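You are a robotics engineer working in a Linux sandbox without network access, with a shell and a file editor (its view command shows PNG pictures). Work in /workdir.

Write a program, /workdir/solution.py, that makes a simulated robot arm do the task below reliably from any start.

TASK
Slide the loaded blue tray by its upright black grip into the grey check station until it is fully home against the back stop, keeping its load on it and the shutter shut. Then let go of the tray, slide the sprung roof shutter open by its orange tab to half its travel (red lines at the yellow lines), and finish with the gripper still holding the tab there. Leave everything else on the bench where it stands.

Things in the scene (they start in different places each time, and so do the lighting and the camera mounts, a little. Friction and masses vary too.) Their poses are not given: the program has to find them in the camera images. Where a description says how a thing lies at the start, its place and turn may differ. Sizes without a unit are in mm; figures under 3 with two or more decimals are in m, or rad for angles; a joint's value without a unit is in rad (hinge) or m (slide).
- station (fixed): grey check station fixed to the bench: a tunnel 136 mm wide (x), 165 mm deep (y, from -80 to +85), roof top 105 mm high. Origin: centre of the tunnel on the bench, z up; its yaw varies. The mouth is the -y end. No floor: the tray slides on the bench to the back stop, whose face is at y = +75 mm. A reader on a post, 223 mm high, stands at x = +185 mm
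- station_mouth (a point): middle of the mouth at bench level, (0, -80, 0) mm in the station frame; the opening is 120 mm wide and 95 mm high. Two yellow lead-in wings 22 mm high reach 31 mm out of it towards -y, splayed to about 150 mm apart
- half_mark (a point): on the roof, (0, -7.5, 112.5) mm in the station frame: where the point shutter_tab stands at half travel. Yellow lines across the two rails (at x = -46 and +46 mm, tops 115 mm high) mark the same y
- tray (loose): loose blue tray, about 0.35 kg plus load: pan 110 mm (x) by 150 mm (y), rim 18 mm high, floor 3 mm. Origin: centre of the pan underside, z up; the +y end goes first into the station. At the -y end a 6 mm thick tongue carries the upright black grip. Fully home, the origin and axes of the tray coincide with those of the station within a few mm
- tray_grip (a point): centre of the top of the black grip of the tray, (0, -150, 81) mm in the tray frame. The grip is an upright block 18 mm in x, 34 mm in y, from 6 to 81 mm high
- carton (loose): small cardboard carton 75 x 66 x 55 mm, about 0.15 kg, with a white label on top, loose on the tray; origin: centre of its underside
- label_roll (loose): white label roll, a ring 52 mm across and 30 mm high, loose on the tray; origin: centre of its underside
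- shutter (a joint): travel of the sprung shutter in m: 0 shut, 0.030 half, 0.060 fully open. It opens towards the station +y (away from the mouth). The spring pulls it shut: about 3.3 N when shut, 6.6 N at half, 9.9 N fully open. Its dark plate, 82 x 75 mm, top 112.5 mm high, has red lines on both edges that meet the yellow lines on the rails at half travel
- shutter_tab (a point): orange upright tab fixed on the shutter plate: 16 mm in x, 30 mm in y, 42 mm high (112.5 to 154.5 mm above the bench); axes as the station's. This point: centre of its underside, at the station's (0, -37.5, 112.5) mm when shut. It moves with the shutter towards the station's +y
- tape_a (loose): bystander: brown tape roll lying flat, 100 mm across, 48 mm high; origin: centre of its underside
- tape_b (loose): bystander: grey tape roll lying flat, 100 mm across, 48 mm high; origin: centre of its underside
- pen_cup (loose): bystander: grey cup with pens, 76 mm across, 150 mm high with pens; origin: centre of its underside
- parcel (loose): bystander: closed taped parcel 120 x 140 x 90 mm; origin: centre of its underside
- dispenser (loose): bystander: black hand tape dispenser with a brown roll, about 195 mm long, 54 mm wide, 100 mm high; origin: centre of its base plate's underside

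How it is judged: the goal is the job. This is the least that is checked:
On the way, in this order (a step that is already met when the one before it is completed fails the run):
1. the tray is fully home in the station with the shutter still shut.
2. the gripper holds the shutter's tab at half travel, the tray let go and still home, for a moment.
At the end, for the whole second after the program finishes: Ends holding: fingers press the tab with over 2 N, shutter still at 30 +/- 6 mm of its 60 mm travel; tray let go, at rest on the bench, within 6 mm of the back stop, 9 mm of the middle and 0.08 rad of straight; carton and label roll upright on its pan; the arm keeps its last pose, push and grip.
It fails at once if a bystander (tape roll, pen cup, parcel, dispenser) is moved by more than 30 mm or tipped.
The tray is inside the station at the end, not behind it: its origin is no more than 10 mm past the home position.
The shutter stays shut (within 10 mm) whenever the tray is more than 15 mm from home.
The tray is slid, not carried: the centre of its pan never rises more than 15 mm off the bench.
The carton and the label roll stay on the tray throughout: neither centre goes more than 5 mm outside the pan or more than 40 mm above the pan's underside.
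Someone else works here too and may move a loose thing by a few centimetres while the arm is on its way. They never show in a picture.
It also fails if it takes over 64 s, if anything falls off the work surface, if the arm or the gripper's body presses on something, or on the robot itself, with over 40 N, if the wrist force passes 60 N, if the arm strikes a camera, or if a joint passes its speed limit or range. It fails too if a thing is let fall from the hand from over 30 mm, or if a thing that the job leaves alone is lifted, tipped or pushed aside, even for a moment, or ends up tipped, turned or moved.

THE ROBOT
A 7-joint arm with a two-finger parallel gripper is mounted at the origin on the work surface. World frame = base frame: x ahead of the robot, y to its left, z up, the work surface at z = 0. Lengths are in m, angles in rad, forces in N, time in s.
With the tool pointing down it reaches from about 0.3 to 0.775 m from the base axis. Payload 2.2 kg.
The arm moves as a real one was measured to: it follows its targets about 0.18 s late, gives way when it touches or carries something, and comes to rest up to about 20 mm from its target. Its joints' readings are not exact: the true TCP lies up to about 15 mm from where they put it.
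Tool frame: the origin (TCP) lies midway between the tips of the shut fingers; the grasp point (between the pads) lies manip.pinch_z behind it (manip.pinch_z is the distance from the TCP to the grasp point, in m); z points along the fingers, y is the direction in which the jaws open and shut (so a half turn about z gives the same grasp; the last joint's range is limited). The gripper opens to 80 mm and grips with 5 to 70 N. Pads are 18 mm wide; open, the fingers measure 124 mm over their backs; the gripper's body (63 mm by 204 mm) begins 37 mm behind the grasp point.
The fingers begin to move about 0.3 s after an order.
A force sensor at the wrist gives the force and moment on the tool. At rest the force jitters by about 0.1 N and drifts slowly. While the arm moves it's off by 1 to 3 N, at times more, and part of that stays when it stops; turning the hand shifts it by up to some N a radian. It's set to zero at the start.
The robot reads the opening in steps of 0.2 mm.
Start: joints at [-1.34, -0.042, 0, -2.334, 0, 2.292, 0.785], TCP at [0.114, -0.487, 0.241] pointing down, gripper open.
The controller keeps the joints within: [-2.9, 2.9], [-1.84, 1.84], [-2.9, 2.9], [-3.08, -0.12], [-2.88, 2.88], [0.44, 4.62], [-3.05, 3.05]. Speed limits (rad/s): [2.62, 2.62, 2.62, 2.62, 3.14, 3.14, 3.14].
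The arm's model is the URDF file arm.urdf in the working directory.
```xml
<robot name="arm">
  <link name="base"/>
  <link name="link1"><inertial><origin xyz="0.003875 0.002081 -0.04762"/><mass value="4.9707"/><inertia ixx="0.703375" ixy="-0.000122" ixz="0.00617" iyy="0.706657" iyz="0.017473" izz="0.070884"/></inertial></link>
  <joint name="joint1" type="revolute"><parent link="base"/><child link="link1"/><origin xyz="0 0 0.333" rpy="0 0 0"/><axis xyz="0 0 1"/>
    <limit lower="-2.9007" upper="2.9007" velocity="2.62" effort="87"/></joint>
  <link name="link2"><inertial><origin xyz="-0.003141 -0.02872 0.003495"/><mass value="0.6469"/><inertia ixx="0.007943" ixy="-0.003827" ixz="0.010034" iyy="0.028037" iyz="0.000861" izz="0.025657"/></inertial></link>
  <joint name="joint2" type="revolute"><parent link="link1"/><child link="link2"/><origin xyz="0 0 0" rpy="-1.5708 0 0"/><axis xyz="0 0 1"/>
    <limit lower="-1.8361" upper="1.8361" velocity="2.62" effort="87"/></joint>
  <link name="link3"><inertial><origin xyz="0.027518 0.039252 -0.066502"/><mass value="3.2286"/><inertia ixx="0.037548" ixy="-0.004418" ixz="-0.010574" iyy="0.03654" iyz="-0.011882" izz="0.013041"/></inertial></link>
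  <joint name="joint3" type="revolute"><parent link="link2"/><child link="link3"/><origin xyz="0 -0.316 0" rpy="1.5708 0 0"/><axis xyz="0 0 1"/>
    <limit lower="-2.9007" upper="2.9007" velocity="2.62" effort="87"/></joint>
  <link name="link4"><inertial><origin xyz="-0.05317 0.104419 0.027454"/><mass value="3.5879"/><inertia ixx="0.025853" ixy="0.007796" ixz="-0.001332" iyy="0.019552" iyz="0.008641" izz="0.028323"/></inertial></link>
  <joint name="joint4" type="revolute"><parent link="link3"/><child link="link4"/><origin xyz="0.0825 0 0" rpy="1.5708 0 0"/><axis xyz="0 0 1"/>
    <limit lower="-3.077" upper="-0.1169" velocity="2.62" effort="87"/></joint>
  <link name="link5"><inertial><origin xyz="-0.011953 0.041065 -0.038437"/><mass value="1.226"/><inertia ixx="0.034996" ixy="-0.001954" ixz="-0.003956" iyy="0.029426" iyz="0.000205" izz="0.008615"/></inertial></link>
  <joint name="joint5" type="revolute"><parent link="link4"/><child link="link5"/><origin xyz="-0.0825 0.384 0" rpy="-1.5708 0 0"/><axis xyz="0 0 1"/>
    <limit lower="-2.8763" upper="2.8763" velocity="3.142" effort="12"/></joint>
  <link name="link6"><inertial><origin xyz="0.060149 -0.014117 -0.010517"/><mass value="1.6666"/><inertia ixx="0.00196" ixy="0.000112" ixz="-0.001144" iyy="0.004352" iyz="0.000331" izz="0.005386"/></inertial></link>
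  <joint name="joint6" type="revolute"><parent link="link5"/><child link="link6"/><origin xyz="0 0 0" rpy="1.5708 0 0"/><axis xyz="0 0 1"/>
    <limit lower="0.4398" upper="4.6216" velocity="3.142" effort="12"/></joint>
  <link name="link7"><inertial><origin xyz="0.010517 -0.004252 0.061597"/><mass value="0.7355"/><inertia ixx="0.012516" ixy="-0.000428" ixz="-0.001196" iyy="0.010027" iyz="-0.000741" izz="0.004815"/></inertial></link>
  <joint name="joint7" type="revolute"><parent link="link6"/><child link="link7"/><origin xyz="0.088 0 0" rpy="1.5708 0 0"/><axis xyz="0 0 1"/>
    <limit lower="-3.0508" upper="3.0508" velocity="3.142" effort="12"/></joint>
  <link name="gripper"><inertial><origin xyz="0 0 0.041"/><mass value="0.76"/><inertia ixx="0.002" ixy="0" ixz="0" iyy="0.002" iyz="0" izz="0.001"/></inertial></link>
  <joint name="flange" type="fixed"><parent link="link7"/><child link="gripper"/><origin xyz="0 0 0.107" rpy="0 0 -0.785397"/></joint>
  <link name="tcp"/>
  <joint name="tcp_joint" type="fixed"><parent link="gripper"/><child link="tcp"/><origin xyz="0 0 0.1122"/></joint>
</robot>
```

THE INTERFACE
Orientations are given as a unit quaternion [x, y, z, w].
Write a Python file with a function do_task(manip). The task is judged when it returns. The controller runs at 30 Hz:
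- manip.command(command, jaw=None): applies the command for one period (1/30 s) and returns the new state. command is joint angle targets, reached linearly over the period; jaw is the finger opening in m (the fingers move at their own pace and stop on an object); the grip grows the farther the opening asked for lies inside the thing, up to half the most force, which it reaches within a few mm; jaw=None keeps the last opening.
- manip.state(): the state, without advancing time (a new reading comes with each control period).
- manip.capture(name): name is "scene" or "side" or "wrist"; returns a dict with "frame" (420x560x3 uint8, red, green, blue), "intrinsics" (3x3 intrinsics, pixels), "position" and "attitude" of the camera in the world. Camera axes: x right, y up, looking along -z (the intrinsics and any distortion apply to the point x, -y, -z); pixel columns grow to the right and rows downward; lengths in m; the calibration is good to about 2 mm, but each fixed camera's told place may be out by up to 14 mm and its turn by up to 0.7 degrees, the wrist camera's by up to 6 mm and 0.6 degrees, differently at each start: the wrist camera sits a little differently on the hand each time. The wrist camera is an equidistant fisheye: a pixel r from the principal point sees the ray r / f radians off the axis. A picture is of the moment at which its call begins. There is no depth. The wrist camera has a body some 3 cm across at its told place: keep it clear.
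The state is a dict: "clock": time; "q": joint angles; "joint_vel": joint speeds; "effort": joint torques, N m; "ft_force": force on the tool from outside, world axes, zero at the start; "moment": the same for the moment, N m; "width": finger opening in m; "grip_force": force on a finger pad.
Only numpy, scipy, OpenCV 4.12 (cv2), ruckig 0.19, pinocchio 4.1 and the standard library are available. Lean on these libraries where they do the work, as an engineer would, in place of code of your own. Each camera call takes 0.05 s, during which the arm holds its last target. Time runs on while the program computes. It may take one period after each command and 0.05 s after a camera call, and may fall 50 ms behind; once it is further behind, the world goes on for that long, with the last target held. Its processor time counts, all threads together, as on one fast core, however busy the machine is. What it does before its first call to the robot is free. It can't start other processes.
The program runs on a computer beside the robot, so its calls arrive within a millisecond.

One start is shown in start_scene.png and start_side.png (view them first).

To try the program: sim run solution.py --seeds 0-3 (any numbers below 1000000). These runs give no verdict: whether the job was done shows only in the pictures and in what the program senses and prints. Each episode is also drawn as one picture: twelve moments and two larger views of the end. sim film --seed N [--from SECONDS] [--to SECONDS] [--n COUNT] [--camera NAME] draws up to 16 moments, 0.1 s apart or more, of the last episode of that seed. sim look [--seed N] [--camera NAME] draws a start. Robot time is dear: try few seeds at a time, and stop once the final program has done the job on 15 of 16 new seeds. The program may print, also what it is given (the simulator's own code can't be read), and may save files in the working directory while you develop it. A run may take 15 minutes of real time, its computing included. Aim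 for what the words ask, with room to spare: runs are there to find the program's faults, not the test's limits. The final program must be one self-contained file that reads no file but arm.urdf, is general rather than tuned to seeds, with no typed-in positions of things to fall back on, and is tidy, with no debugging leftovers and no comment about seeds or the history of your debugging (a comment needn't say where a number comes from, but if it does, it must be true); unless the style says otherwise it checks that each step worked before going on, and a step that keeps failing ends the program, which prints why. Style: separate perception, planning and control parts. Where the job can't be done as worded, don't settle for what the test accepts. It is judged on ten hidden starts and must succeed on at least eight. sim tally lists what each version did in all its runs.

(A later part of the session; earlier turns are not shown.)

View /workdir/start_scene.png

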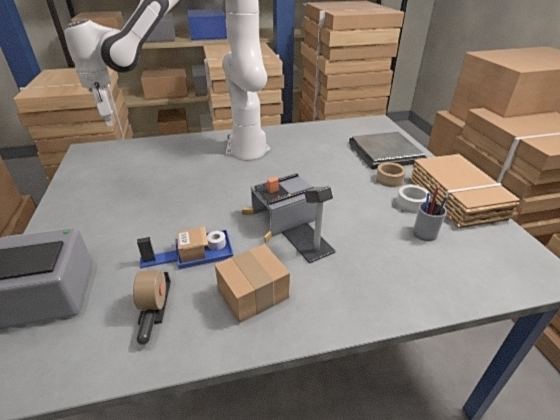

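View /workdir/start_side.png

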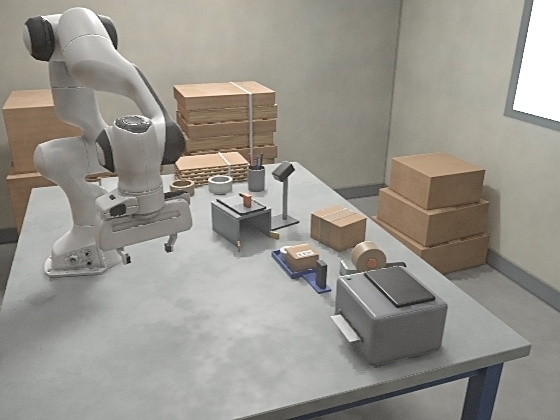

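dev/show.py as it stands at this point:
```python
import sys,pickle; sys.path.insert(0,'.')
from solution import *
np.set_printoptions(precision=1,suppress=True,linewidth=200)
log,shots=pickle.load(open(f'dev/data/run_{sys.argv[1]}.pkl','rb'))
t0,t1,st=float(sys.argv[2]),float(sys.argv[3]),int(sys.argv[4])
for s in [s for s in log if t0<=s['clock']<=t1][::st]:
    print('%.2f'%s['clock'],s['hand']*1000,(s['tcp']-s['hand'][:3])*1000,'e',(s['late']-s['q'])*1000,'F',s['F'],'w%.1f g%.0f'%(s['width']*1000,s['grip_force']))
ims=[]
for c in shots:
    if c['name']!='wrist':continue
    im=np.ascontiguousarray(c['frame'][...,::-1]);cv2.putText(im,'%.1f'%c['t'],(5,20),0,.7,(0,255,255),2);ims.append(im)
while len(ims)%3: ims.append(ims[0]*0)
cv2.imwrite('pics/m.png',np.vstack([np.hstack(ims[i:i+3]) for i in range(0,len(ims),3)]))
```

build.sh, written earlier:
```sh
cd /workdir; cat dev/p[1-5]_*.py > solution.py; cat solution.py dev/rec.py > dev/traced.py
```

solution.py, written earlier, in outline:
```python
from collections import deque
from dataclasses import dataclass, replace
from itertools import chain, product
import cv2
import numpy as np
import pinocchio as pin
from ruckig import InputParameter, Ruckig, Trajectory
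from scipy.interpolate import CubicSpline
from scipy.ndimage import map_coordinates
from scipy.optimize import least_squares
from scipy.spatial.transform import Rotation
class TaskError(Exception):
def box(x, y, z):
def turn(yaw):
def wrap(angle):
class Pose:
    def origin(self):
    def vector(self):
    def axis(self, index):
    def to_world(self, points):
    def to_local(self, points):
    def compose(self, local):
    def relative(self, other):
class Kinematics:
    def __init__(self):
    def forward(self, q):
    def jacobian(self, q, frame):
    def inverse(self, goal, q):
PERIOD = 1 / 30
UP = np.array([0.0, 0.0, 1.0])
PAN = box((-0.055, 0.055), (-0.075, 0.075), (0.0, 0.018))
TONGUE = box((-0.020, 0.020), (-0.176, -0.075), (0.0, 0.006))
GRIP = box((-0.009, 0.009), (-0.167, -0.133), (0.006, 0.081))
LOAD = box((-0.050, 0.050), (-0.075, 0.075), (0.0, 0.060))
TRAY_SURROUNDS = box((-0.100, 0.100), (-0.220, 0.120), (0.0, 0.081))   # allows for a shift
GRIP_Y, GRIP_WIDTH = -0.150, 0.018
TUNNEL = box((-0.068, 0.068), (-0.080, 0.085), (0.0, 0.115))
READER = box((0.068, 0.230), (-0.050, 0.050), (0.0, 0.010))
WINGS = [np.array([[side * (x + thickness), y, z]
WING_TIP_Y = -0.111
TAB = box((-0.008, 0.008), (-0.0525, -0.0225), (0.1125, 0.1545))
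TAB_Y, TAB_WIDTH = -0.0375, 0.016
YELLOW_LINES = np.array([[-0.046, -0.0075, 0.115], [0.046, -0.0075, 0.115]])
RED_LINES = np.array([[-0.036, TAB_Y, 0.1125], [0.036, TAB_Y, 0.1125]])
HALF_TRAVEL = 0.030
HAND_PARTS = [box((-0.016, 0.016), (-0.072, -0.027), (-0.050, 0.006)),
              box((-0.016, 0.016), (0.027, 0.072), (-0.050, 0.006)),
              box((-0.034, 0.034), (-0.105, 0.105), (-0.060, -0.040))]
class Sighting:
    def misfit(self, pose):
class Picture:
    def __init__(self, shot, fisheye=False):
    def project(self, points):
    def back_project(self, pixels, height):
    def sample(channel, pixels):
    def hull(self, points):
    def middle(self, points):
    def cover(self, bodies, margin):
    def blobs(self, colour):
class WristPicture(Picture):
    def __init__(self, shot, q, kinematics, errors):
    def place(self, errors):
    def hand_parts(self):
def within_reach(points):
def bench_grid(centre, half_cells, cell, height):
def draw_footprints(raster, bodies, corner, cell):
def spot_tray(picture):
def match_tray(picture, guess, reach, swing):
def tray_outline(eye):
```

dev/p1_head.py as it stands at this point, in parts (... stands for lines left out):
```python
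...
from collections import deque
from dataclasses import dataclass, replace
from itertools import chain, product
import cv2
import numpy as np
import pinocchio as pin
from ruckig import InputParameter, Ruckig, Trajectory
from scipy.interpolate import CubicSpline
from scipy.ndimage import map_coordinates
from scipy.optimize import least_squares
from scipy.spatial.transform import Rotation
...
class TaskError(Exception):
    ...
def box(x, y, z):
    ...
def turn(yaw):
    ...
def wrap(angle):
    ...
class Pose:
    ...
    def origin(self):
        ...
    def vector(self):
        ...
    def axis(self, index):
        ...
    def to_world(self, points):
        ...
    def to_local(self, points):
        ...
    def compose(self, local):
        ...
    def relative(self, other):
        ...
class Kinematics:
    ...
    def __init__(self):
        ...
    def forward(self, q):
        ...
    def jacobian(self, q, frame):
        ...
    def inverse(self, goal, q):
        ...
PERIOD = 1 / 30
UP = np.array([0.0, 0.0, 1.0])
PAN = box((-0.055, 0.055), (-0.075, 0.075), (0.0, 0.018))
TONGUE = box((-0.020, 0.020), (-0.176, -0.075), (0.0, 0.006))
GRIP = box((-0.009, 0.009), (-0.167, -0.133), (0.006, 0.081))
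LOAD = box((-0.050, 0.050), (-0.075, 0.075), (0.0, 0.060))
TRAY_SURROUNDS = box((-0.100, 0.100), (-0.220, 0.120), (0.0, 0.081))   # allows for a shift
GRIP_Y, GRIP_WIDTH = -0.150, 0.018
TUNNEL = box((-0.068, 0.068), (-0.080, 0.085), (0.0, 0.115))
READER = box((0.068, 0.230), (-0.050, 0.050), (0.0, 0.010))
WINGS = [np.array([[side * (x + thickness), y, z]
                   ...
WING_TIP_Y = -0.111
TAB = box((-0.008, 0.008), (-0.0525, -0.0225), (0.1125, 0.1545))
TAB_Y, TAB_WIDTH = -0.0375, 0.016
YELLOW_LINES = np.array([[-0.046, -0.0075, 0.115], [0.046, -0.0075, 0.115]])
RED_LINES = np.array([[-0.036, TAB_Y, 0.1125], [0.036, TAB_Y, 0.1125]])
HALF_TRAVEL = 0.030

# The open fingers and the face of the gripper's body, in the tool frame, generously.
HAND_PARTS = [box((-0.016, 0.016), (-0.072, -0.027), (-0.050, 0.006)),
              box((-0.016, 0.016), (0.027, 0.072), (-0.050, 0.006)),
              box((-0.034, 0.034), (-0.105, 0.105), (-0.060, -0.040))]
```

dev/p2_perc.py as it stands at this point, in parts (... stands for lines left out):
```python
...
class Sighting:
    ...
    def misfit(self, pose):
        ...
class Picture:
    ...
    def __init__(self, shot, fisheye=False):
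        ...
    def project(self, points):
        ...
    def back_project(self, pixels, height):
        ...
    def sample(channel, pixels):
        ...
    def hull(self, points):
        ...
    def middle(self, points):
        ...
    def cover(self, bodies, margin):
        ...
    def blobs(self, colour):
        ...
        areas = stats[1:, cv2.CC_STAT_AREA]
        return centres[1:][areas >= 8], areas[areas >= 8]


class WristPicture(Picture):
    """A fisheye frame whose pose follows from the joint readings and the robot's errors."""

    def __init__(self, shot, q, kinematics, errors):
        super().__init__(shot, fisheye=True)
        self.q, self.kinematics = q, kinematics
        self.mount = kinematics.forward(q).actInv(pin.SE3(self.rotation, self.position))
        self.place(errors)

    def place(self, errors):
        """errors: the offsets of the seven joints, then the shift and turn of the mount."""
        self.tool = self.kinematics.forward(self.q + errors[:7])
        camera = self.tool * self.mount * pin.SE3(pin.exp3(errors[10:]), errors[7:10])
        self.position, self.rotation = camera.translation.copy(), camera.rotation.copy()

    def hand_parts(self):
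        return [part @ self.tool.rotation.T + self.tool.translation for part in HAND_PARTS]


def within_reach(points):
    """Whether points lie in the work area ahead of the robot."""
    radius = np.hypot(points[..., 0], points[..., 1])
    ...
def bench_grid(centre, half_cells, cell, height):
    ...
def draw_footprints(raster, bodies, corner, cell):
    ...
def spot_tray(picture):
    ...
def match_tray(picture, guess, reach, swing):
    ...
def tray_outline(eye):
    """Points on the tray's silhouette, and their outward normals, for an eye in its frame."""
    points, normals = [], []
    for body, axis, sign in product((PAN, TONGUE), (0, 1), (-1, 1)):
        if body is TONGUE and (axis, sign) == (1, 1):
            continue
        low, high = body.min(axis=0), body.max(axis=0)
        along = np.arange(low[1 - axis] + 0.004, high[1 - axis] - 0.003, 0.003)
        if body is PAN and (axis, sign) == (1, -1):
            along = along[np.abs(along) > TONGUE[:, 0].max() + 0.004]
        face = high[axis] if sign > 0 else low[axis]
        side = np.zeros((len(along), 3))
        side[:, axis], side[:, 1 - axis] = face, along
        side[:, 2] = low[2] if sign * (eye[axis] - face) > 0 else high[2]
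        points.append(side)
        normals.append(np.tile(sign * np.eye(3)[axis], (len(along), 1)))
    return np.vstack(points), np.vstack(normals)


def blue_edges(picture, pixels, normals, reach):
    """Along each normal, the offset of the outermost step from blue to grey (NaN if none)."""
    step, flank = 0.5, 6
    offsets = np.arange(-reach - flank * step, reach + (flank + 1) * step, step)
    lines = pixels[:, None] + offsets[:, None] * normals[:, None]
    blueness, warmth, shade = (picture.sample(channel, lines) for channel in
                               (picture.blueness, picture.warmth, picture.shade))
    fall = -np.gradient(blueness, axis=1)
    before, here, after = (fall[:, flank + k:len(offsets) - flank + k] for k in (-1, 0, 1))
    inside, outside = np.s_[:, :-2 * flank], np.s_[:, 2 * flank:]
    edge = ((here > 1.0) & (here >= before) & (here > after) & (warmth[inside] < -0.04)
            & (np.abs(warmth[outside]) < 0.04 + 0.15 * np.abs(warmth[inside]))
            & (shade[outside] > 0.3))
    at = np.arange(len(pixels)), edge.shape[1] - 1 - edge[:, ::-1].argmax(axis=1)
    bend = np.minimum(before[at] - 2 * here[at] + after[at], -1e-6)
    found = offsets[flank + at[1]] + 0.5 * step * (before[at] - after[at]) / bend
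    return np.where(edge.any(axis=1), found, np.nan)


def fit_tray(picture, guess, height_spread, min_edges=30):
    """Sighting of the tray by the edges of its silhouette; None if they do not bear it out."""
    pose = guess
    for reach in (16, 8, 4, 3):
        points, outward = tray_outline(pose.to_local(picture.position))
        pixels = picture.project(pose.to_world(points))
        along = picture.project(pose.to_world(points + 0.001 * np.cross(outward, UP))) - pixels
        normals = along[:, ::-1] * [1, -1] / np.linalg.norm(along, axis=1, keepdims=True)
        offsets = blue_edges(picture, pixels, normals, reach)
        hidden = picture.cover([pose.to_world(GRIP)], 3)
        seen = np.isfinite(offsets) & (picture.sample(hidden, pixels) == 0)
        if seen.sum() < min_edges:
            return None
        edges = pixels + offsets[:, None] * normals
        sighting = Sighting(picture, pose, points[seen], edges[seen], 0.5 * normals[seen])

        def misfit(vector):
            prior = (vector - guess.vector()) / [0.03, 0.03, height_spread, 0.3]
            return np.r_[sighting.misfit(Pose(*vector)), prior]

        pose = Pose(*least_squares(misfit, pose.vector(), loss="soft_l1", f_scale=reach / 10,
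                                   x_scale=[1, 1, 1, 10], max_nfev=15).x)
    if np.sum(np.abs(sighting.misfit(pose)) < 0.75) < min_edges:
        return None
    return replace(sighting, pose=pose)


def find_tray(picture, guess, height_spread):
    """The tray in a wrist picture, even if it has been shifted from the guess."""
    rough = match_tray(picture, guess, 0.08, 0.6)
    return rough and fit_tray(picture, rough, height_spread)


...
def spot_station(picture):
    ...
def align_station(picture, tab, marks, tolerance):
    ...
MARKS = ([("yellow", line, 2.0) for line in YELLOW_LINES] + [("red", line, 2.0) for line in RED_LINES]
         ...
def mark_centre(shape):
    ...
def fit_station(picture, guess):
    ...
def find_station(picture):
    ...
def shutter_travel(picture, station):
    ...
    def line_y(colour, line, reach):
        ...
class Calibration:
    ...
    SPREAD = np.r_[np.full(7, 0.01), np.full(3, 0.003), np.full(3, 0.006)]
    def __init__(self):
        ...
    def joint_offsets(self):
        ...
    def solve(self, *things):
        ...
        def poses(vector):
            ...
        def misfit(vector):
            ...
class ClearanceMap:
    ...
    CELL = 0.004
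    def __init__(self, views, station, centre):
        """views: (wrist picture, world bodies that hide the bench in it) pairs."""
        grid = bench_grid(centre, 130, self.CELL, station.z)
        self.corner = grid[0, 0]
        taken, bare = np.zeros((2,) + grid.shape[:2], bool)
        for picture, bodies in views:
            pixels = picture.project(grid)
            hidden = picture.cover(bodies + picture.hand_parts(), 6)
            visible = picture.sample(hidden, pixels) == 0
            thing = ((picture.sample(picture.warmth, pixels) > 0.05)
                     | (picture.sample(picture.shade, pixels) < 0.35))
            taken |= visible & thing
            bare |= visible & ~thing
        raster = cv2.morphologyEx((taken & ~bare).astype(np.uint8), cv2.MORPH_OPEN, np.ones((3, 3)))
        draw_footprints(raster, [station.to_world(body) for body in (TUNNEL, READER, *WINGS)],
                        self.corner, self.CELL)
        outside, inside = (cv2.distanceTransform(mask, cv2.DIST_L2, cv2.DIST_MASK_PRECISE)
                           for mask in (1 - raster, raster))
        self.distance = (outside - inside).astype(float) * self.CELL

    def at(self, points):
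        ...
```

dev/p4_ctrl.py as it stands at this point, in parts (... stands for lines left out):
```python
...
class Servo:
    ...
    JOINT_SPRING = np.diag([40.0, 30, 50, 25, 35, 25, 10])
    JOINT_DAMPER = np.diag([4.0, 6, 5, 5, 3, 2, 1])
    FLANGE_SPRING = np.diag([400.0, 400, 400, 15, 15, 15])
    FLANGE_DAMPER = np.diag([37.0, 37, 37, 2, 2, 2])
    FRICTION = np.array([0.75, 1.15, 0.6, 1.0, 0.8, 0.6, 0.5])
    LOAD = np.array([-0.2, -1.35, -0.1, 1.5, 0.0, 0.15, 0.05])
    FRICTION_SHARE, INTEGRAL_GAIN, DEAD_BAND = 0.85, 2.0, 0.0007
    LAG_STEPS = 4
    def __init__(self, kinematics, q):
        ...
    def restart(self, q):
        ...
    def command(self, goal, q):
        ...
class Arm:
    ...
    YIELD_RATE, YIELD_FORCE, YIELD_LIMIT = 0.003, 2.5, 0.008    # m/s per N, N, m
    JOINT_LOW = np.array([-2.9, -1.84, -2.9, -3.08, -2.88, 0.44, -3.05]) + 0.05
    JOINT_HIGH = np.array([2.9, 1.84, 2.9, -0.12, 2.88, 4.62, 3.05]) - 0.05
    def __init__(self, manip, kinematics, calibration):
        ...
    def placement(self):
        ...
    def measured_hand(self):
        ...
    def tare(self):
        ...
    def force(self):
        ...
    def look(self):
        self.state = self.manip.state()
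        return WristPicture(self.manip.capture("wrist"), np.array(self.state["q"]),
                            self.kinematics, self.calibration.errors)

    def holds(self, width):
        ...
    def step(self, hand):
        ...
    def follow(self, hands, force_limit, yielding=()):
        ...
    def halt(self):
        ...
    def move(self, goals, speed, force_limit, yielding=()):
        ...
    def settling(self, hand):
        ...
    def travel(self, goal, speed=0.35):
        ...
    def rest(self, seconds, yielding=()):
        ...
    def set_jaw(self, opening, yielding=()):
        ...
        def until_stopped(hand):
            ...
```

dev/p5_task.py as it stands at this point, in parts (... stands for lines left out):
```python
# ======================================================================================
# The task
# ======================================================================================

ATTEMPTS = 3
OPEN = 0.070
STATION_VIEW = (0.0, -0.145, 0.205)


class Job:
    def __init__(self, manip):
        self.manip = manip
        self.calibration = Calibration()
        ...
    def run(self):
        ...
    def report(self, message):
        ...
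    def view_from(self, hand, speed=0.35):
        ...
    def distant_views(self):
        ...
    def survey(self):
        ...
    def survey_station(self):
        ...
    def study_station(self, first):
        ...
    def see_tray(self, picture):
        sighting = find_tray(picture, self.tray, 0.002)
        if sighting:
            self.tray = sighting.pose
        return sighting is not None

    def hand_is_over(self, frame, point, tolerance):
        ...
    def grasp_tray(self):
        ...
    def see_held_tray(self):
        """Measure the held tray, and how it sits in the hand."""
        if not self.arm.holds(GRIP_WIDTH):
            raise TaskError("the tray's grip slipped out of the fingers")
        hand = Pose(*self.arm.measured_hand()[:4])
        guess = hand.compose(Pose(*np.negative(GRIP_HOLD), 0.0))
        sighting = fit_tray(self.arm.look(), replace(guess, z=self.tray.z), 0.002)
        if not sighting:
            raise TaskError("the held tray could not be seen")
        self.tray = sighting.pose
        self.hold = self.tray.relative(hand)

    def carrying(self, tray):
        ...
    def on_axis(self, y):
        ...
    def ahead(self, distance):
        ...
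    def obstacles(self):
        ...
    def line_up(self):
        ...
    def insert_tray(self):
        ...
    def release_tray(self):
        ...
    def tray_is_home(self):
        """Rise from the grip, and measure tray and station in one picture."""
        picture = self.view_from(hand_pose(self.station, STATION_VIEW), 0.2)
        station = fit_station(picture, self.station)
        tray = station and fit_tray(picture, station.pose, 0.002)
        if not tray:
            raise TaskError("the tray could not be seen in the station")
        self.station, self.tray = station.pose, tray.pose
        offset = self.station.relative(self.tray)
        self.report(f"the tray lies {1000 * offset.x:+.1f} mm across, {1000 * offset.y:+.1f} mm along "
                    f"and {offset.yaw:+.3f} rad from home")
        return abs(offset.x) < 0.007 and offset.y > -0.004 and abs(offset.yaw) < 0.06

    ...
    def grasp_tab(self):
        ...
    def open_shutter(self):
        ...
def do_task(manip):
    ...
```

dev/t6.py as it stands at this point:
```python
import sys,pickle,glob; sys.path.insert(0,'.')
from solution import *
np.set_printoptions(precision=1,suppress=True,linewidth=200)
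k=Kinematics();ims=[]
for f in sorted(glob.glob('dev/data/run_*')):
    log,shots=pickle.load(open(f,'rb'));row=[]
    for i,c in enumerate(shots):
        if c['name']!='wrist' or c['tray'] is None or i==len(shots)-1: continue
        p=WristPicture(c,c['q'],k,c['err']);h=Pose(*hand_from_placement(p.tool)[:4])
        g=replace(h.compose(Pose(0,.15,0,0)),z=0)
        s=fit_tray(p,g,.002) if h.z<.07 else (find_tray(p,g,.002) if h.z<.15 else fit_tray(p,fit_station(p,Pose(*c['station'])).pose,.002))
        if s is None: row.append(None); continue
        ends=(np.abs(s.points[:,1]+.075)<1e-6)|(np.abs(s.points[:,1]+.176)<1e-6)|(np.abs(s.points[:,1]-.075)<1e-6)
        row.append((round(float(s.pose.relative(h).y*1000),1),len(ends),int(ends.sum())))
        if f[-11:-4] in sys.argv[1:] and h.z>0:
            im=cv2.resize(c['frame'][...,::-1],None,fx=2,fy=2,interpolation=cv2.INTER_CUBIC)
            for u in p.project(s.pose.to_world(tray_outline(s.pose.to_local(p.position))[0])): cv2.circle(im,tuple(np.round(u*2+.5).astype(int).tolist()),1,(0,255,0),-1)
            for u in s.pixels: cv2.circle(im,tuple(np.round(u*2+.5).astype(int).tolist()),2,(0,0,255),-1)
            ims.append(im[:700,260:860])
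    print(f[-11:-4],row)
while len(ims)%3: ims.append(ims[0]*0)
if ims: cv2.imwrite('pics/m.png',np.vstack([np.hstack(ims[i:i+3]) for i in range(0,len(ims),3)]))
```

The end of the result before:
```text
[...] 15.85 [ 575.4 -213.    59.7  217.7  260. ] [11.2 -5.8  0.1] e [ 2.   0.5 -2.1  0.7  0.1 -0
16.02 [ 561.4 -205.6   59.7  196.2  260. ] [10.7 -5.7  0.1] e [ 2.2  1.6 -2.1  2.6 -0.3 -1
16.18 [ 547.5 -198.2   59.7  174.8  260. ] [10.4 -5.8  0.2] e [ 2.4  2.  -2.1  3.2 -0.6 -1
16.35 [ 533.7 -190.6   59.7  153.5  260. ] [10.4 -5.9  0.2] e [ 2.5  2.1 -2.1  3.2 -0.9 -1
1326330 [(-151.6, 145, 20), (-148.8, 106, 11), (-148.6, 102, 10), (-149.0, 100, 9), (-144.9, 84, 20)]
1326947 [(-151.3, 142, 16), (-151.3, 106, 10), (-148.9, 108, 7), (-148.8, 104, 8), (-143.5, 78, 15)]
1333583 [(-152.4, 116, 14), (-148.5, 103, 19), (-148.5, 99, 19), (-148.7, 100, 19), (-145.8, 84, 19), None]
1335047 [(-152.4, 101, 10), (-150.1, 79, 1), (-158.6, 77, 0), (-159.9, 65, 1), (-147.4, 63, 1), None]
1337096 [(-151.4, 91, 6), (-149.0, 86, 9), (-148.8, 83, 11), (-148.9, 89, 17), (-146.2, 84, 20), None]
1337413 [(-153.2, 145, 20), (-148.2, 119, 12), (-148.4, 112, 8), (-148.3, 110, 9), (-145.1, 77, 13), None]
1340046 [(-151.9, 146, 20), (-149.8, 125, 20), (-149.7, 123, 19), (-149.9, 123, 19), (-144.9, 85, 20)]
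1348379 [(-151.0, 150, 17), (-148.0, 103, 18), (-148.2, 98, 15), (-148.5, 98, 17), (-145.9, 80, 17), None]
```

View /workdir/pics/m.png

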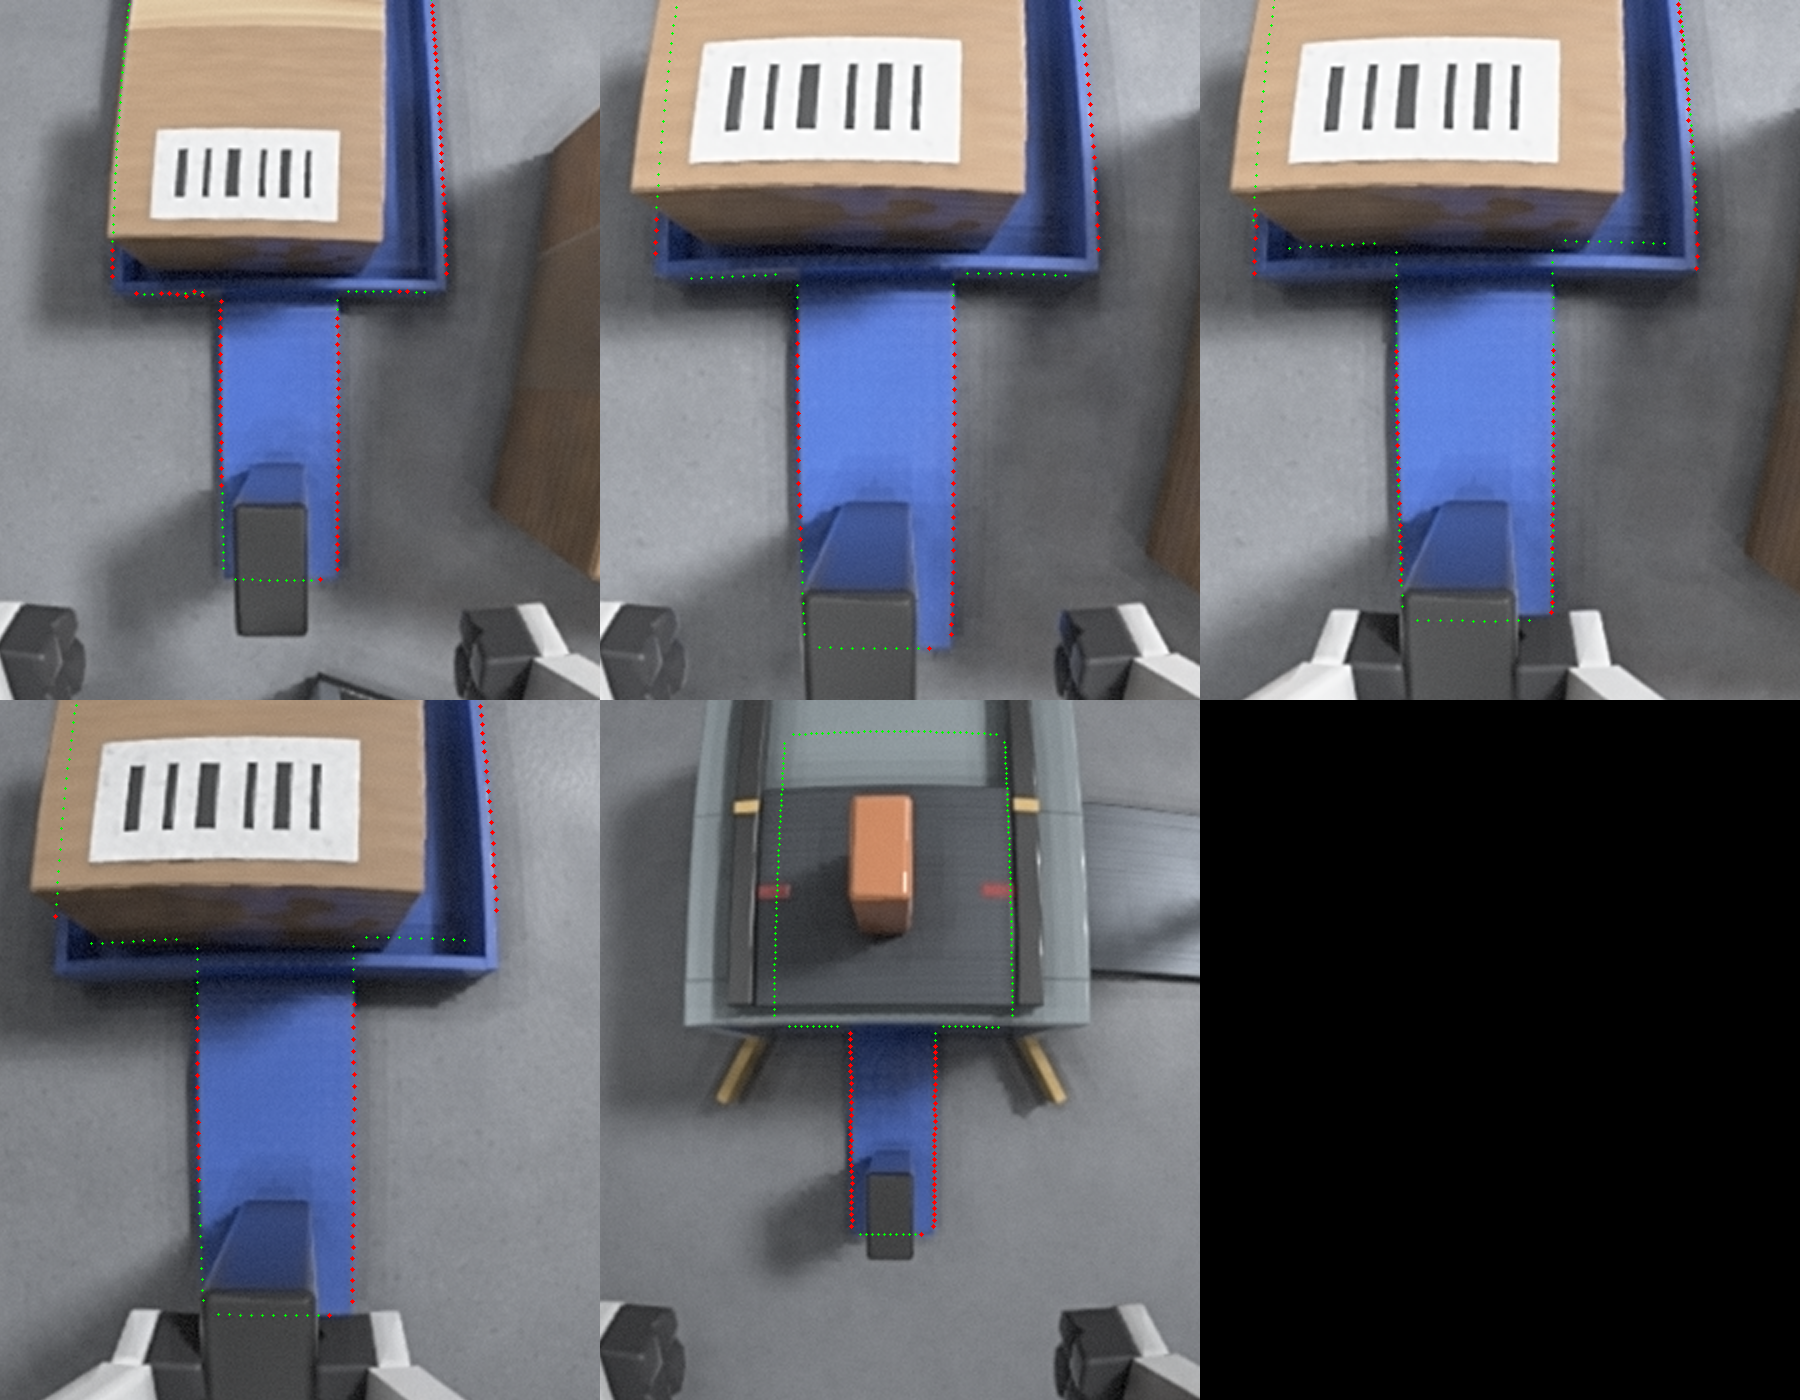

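```bash
cd /workdir; python3 - <<'E'
h=open('dev/p1_head.py').read()
a=h.index("# The open fingers and the face")
h=h[:a]+'''
def hand_parts(opening):
    """The fingers and the face of the gripper's body, generously, in the tool frame."""
    fingers = [box((-0.014, 0.014), side * (opening / 2 + np.array([-0.002, 0.035])), (-0.050, 0.005))
               for side in (-1, 1)]
    return fingers + [box((-0.034, 0.034), (-0.105, 0.105), (-0.060, -0.040))]


'''
open('dev/p1_head.py','w').write(h)
p=open('dev/p2_perc.py').read()
p=p.replace('''shot, q, kinematics, errors):''','''shot, state, kinematics, errors):''').replace('''        self.q, self.kinematics = q, kinematics
        self.mount = kinematics.forward(q).actInv''','''        self.q, self.opening, self.kinematics = np.array(state["q"]), state["width"], kinematics
        self.mount = kinematics.forward(self.q).actInv''').replace('''    def hand_parts(self):
        return [part @ self.tool.rotation.T + self.tool.translation for part in HAND_PARTS]''','''    def hand(self):
        """The parts of the hand that block the view, in the world."""
        return [part @ self.tool.rotation.T + self.tool.translation for part in hand_parts(self.opening)]''').replace("picture.hand_parts()","picture.hand()")
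p=p.replace("picture.cover([pose.to_world(GRIP)], 3)","picture.cover([pose.to_world(GRIP)] + picture.hand(), 2)")
p=p.replace('''        along = np.arange(low[1 - axis] + 0.004, high[1 - axis] - 0.003, 0.003)''','''        along = np.arange(low[1 - axis] + 0.003, high[1 - axis] - 0.0025, 0.002 if axis else 0.003)''')
p=p.replace('''    blueness, warmth, shade = (picture.sample(channel, lines) for channel in
                               (picture.blueness, picture.warmth, picture.shade))''','''    blueness, warmth = picture.sample(picture.blueness, lines), picture.sample(picture.warmth, lines)''')
p=p.replace('''            & (np.abs(warmth[outside]) < 0.04 + 0.15 * np.abs(warmth[inside]))
            & (shade[outside] > 0.3))''','''            & (blueness[outside] < 0.45 * blueness[inside]) & (warmth[outside] < 0.04))''')
p=p.replace("def fit_tray(picture, guess, height_spread, min_edges=30):","def fit_tray(picture, guess, spread=0.03, height_spread=0.002, min_edges=30):").replace("[0.03, 0.03, height_spread, 0.3]","[spread, spread, height_spread, 0.3]")
p=p.replace("def find_tray(picture, guess, height_spread):","def find_tray(picture, guess, height_spread=0.002):").replace("fit_tray(picture, rough, height_spread)","fit_tray(picture, rough, height_spread=height_spread)")
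open('dev/p2_perc.py','w').write(p)
c=open('dev/p4_ctrl.py').read()
c=c.replace('''self.manip.capture("wrist"), np.array(self.state["q"]),
                            self.kinematics''','''self.manip.capture("wrist"), self.state, self.kinematics''')
open('dev/p4_ctrl.py','w').write(c)
t=open('dev/p5_task.py').read()
t=t.replace("find_tray(picture, self.tray, 0.002)","find_tray(picture, self.tray)").replace("z=self.tray.z), 0.002)","z=self.tray.z), spread=0.003)").replace("station.pose, 0.002)","station.pose)").replace("(0.0, -0.145, 0.205)","(0.0, -0.160, 0.215)")
open('dev/p5_task.py','w').write(t)
s=open('dev/t6.py').read()
s=s.replace("WristPicture(c,c['q'],","WristPicture(c,dict(q=c['q'],width=min(log,key=lambda l:abs(l['clock']-c['t']))['width']),").replace("fit_tray(p,g,.002)","fit_tray(p,g,.003)").replace(".pose,.002)",".pose)").replace("i==len(shots)-1","(i>9 and i>=len(shots)-2 and c['t']>30)")
open('dev/t6.py','w').write(s)
E
sh dev/build.sh; python3 dev/t6.py 1335047 1333583;  python3 dev/show.py 1335047 12.4 16.5 5 | sed 's/\[.*F//'; python3 dev/t6.py 1335047 1337096 >/dev/null
```

View /workdir/pics/m.png

```text
1326330 [(-151.7, 153, 29), (-148.9, 117, 27), (-148.9, 111, 26), (-149.2, 110, 24), (-144.9, 97, 33)]
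1326947 [(-151.3, 160, 29), (-151.5, 123, 29), (-148.8, 115, 20), (-149.0, 108, 17), (-143.7, 91, 27)]
1333583 [(-152.6, 123, 29), (-148.5, 100, 29), (-148.5, 100, 29), (-148.7, 100, 29), (-145.8, 93, 29)]
1335047 [(-152.7, 123, 29), (-151.0, 96, 22), (-150.3, 103, 29), (-151.0, 102, 28), (-147.5, 68, 4)]
1337096 [(-152.2, 115, 29), (-148.9, 98, 29), (-148.9, 99, 29), (-148.9, 98, 28), (-146.1, 93, 29)]
1337413 [(-153.3, 155, 29), (-148.2, 113, 16), (-151.1, 118, 22), (-148.4, 115, 18), (-145.1, 86, 22)]
1340046 [(-151.9, 159, 29), (-149.7, 124, 29), (-149.6, 125, 29), (-149.8, 123, 28), (-145.0, 98, 33)]
1348379 [(-151.0, 155, 29), (-148.0, 100, 26), (-148.2, 97, 23), (-148.6, 101, 27), (-146.1, 93, 28)]
12.42  [ 0.  -0.1 -0. ] w70.1 g0
12.58  [-0.4  0.1  0.4] w70.1 g0
12.75  [-0.1  0.   0.1] w70.1 g0
12.92  [-0.1 -0.  -0.5] w70.1 g0
13.08  [-0.  -0.  -0.6] w70.1 g0
13.25  [ 0.1  0.1 -0.6] w70.1 g0
13.42  [-0.   0.2 -0.1] w70.1 g0
13.63  [ 0.1  0.1 -0.1] w70.1 g0
13.80  [ 0.1  0.2 -0.1] w70.1 g0
13.97  [-0.   0.2 -0.1] w63.8 g0
14.13  [ 0.   0.1 -0.2] w47.8 g0
14.30  [-0.1  0.1 -0. ] w31.0 g0
14.47  [0.  0.1 0.2] w17.8 g35
14.68  [ 0.2  0.  -0.1] w17.8 g35
14.85  [ 0.1 -0.  -0.2] w17.8 g35
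15.02  [ 1.2 -0.6 -0.1] w17.8 g35
15.18  [ 1.5 -0.6 -0. ] w17.8 g35
15.35  [ 1.7 -0.5 -0.2] w17.8 g35
15.52  [ 0.8 -1.2  0.6] w17.8 g35
15.68  [ 1.  -0.6  0.4] w17.8 g35
15.85  [ 1.2 -0.2  0. ] w17.8 g35
16.02  [ 1.  -0.5  0.2] w17.8 g35
16.18  [ 0.4 -0.8  0.6] w17.8 g35
16.35  [ 1.  -1.4  0.2] w17.8 g35
```

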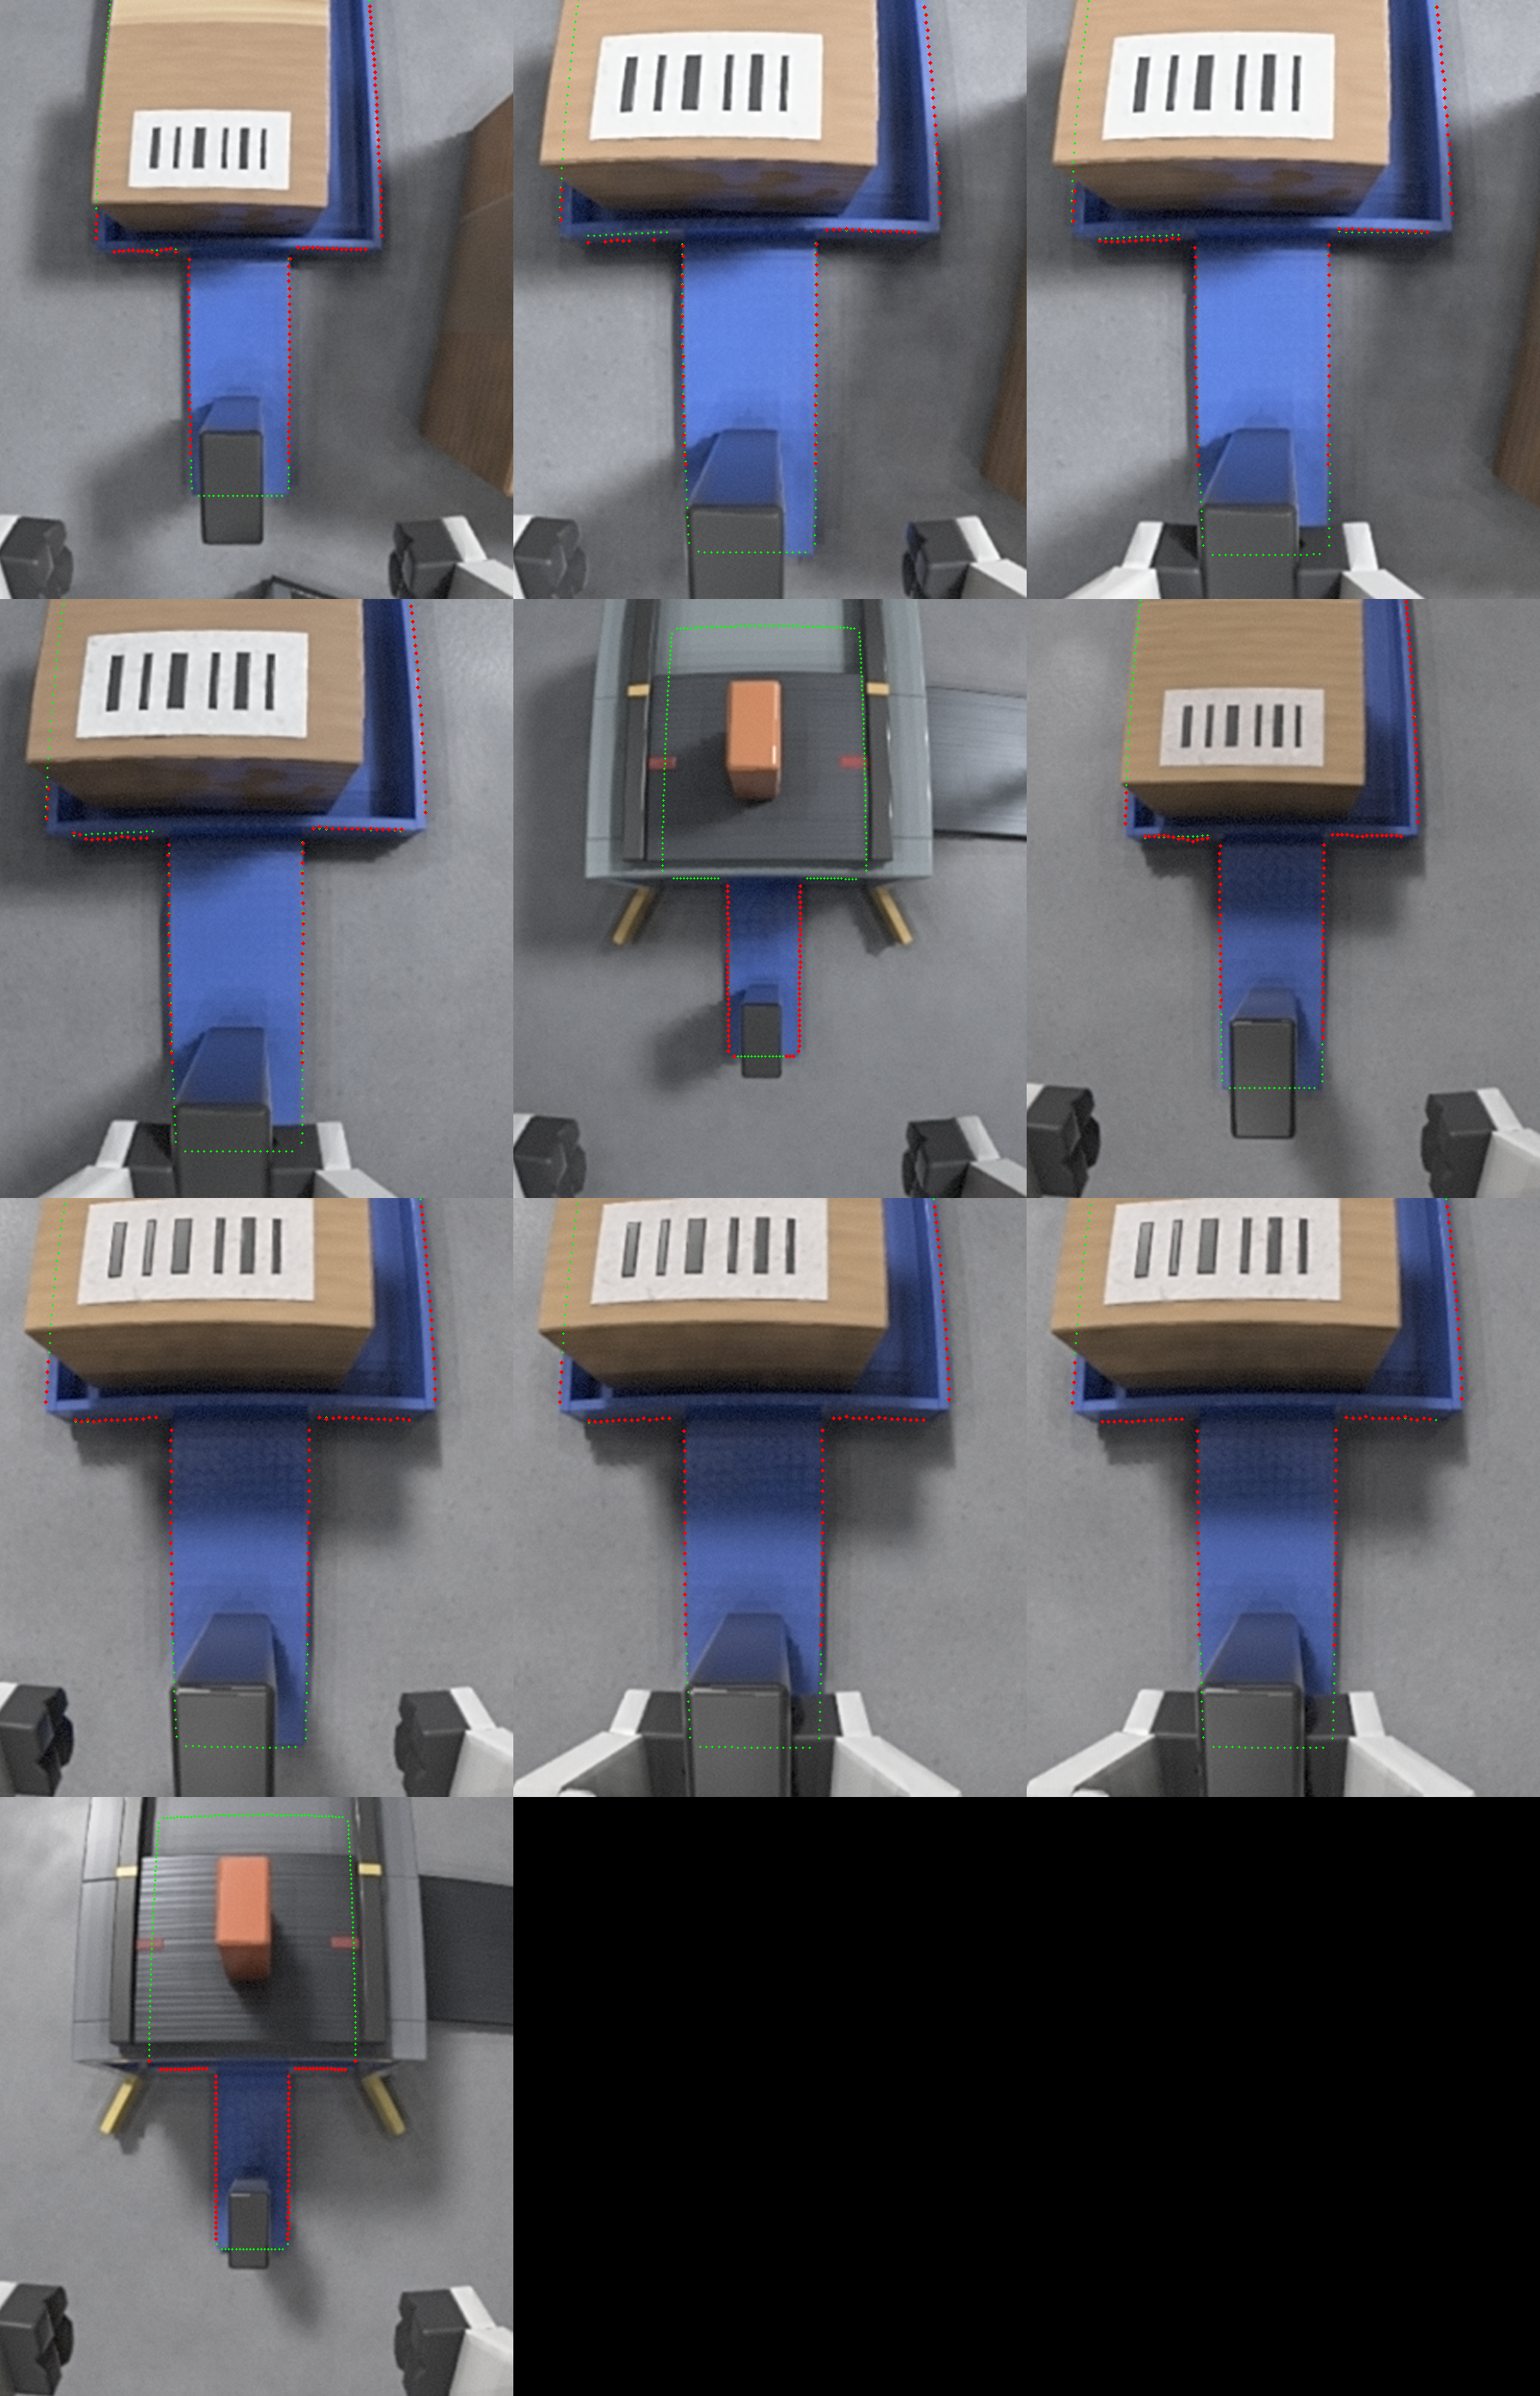

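```bash
cd /workdir; cat > dev/t7.py <<'E'
import sys,pickle,glob; sys.path.insert(0,'.')
from solution import *
np.set_printoptions(precision=3,suppress=True,linewidth=200)
k=Kinematics();ims=[]
for f in sorted(glob.glob('dev/data/run_*')):
    log,shots=pickle.load(open(f,'rb'))
    W=[c for c in shots if c['name']=='wrist'];st=Pose(*W[-1]['station']);print(f)
    for i in (0,1,2,-1):
        c=W[i];p=WristPicture(c,dict(q=c['q'],width=.07),k,W[-1]['err'])
        o=[]
        for col,sh,_ in MARKS:
            u=p.project(st.to_world(mark_centre(sh)+(np.array([0,.03,0]) if i==-1 and col!='yellow' else 0)))
            o.append('%5.0f/%3.0f'%(1000*p.sample(p.redness,u[None])[0],1000*p.sample(p.warmth,u[None])[0]))
        s=find_station(p) if i>=0 else None
        print('  ',*o,s and len(s.points)//2, s and st.relative(s.pose).vector()*1000)
    S=[c for c in shots if c['name']=='scene'];a,b=S[0]['frame'],S[1]['frame']
    ims.append(np.dstack([cv2.cvtColor(x,7) for x in (a,a,b)])[140:360,60:500])
while len(ims)%3: ims.append(ims[0]*0)
cv2.imwrite('pics/m.png',np.vstack([np.hstack(ims[i:i+3]) for i in range(0,len(ims),3)]))
E
python3 dev/t7.py
```

View /workdir/pics/m.png

```text
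dev/data/run_1326330.pkl
     -65/136   -70/149   161/164   174/183     5/-16   -23/ 22    76/234 5 [-0.113 -0.123 -0.537 -0.809]
     -70/147   -72/151   187/191   159/164   -74/159   -57/141    72/214 7 [-0.03   0.058 -0.367  0.887]
     -52/101   -52/104   137/142   135/140   -84/179   -66/162    79/254 7 [-0.111  0.722 -0.845  0.339]
    -107/156   -94/129   178/184   142/143     1/ 19    -7/  1    77/237 None None
dev/data/run_1326947.pkl
     -52/143   -62/153   163/164   178/176   -45/117   -44/115    82/243 7 [-0.226 -0.091  0.437  1.624]
     -45/130   -63/159   133/132   187/187   -69/171   -55/148    80/226 7 [ 0.035 -0.018  0.01  -2.117]
     -30/ 92   -37/105   102/ 97   126/124   -71/180   -66/170    97/226 7 [-0.055  0.1   -0.099 -6.996]
     -80/191   -77/187   203/205   206/212    39/ 83     7/ 14    81/236 None None
dev/data/run_1333583.pkl
     -75/150   -77/150   171/183   174/186   -61/121   -61/126   101/252 7 [-0.046 -0.115  0.212  3.161]
     -76/151   -80/158   176/190   194/206   -84/183   -71/146   100/245 7 [-0.02   0.191 -0.565  1.34 ]
     -50/ 99   -54/105   104/112   119/129   -85/179   -90/179    97/224 7 [ 0.041  0.994 -1.238 -0.717]
     -74/113  -105/175   154/167   208/221     7/ 52    -6/ 22   102/255 None None
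dev/data/run_1335047.pkl
     -39/145   -44/164   152/161   192/204    -3/-14   -28/ 76    63/237 6 [-0.125 -0.129 -0.932 -0.869]
     -47/164   -41/157   178/188   184/195   -40/162   -41/167    62/232 7 [ 0.002  0.046 -0.41   1.259]
     -30/112   -30/112   119/128   129/137   -44/176   -52/194    66/210 7 [-0.056  0.633 -0.924  0.49 ]
     -56/194   -55/196   204/218   230/240    -2/ 15    -3/ 16    64/251 None None
dev/data/run_1337096.pkl
     -66/127   -76/140   134/141   149/152   -74/138   -64/124   103/242 7 [-0.152 -0.422  1.161 -1.214]
     -38/ 62   -77/141   100/105   138/147   -83/163   -75/147    97/225 7 [-0.032  0.155 -0.367  0.627]
     -34/ 68   -49/ 92    56/ 49    92/ 94   -75/163   -77/153    99/210 7 [-0.084  0.853 -0.308 -4.332]
    -105/169  -112/180   193/201   217/226    32/ 99    -5/  9   101/247 None None
dev/data/run_1337413.pkl
     -27/137   -31/154   143/143   156/156   -16/ 64   -15/ 60    70/229 7 [ 0.129 -0.104  1.359  0.057]
     -26/142   -36/157   139/142   148/149   -23/150   -26/145    70/228 7 [ 0.029  0.074 -0.188  0.245]
     -20/105   -22/107   120/118   107/104   -27/190   -38/184    78/239 7 [ 0.219 -1.089  1.102 -6.503]
     -34/168   -36/165   121/112   109/102    23/ 63    -1/ 11    68/222 None None
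dev/data/run_1340046.pkl
     -41/ 92   -63/149    86/ 71   150/142    28/  5   -56/138   104/245 6 [-0.114 -0.28  -0.251 -3.154]
     -82/132   -77/142   171/165   163/158   -70/166   -63/155    78/227 7 [ 0.013 -0.102  0.116  0.2  ]
     -47/100   -44/104   136/128   115/108   -66/166   -72/174   103/251 7 [ 0.105  0.358 -0.252 -6.411]
     -56/124   -65/168    61/ 38   110/ 99    14/ 26    14/  5    94/242 None None
dev/data/run_1348379.pkl
     -45/152   -48/162   149/160   188/200    -1/-10   -48/167    90/236 6 [-0.497 -0.401 -1.321 -3.532]
     -47/156   -49/164   143/158   173/186   -49/176   -49/191    84/224 7 [-0.013 -0.034 -0.159 -1.18 ]
     -33/110   -33/115   100/112   129/142   -55/196   -53/205    94/238 7 [-0.191  0.972 -1.024  5.031]
     -51/185   -65/177   213/223   196/212     6/ 42    -5/ 29    90/251 None None
```

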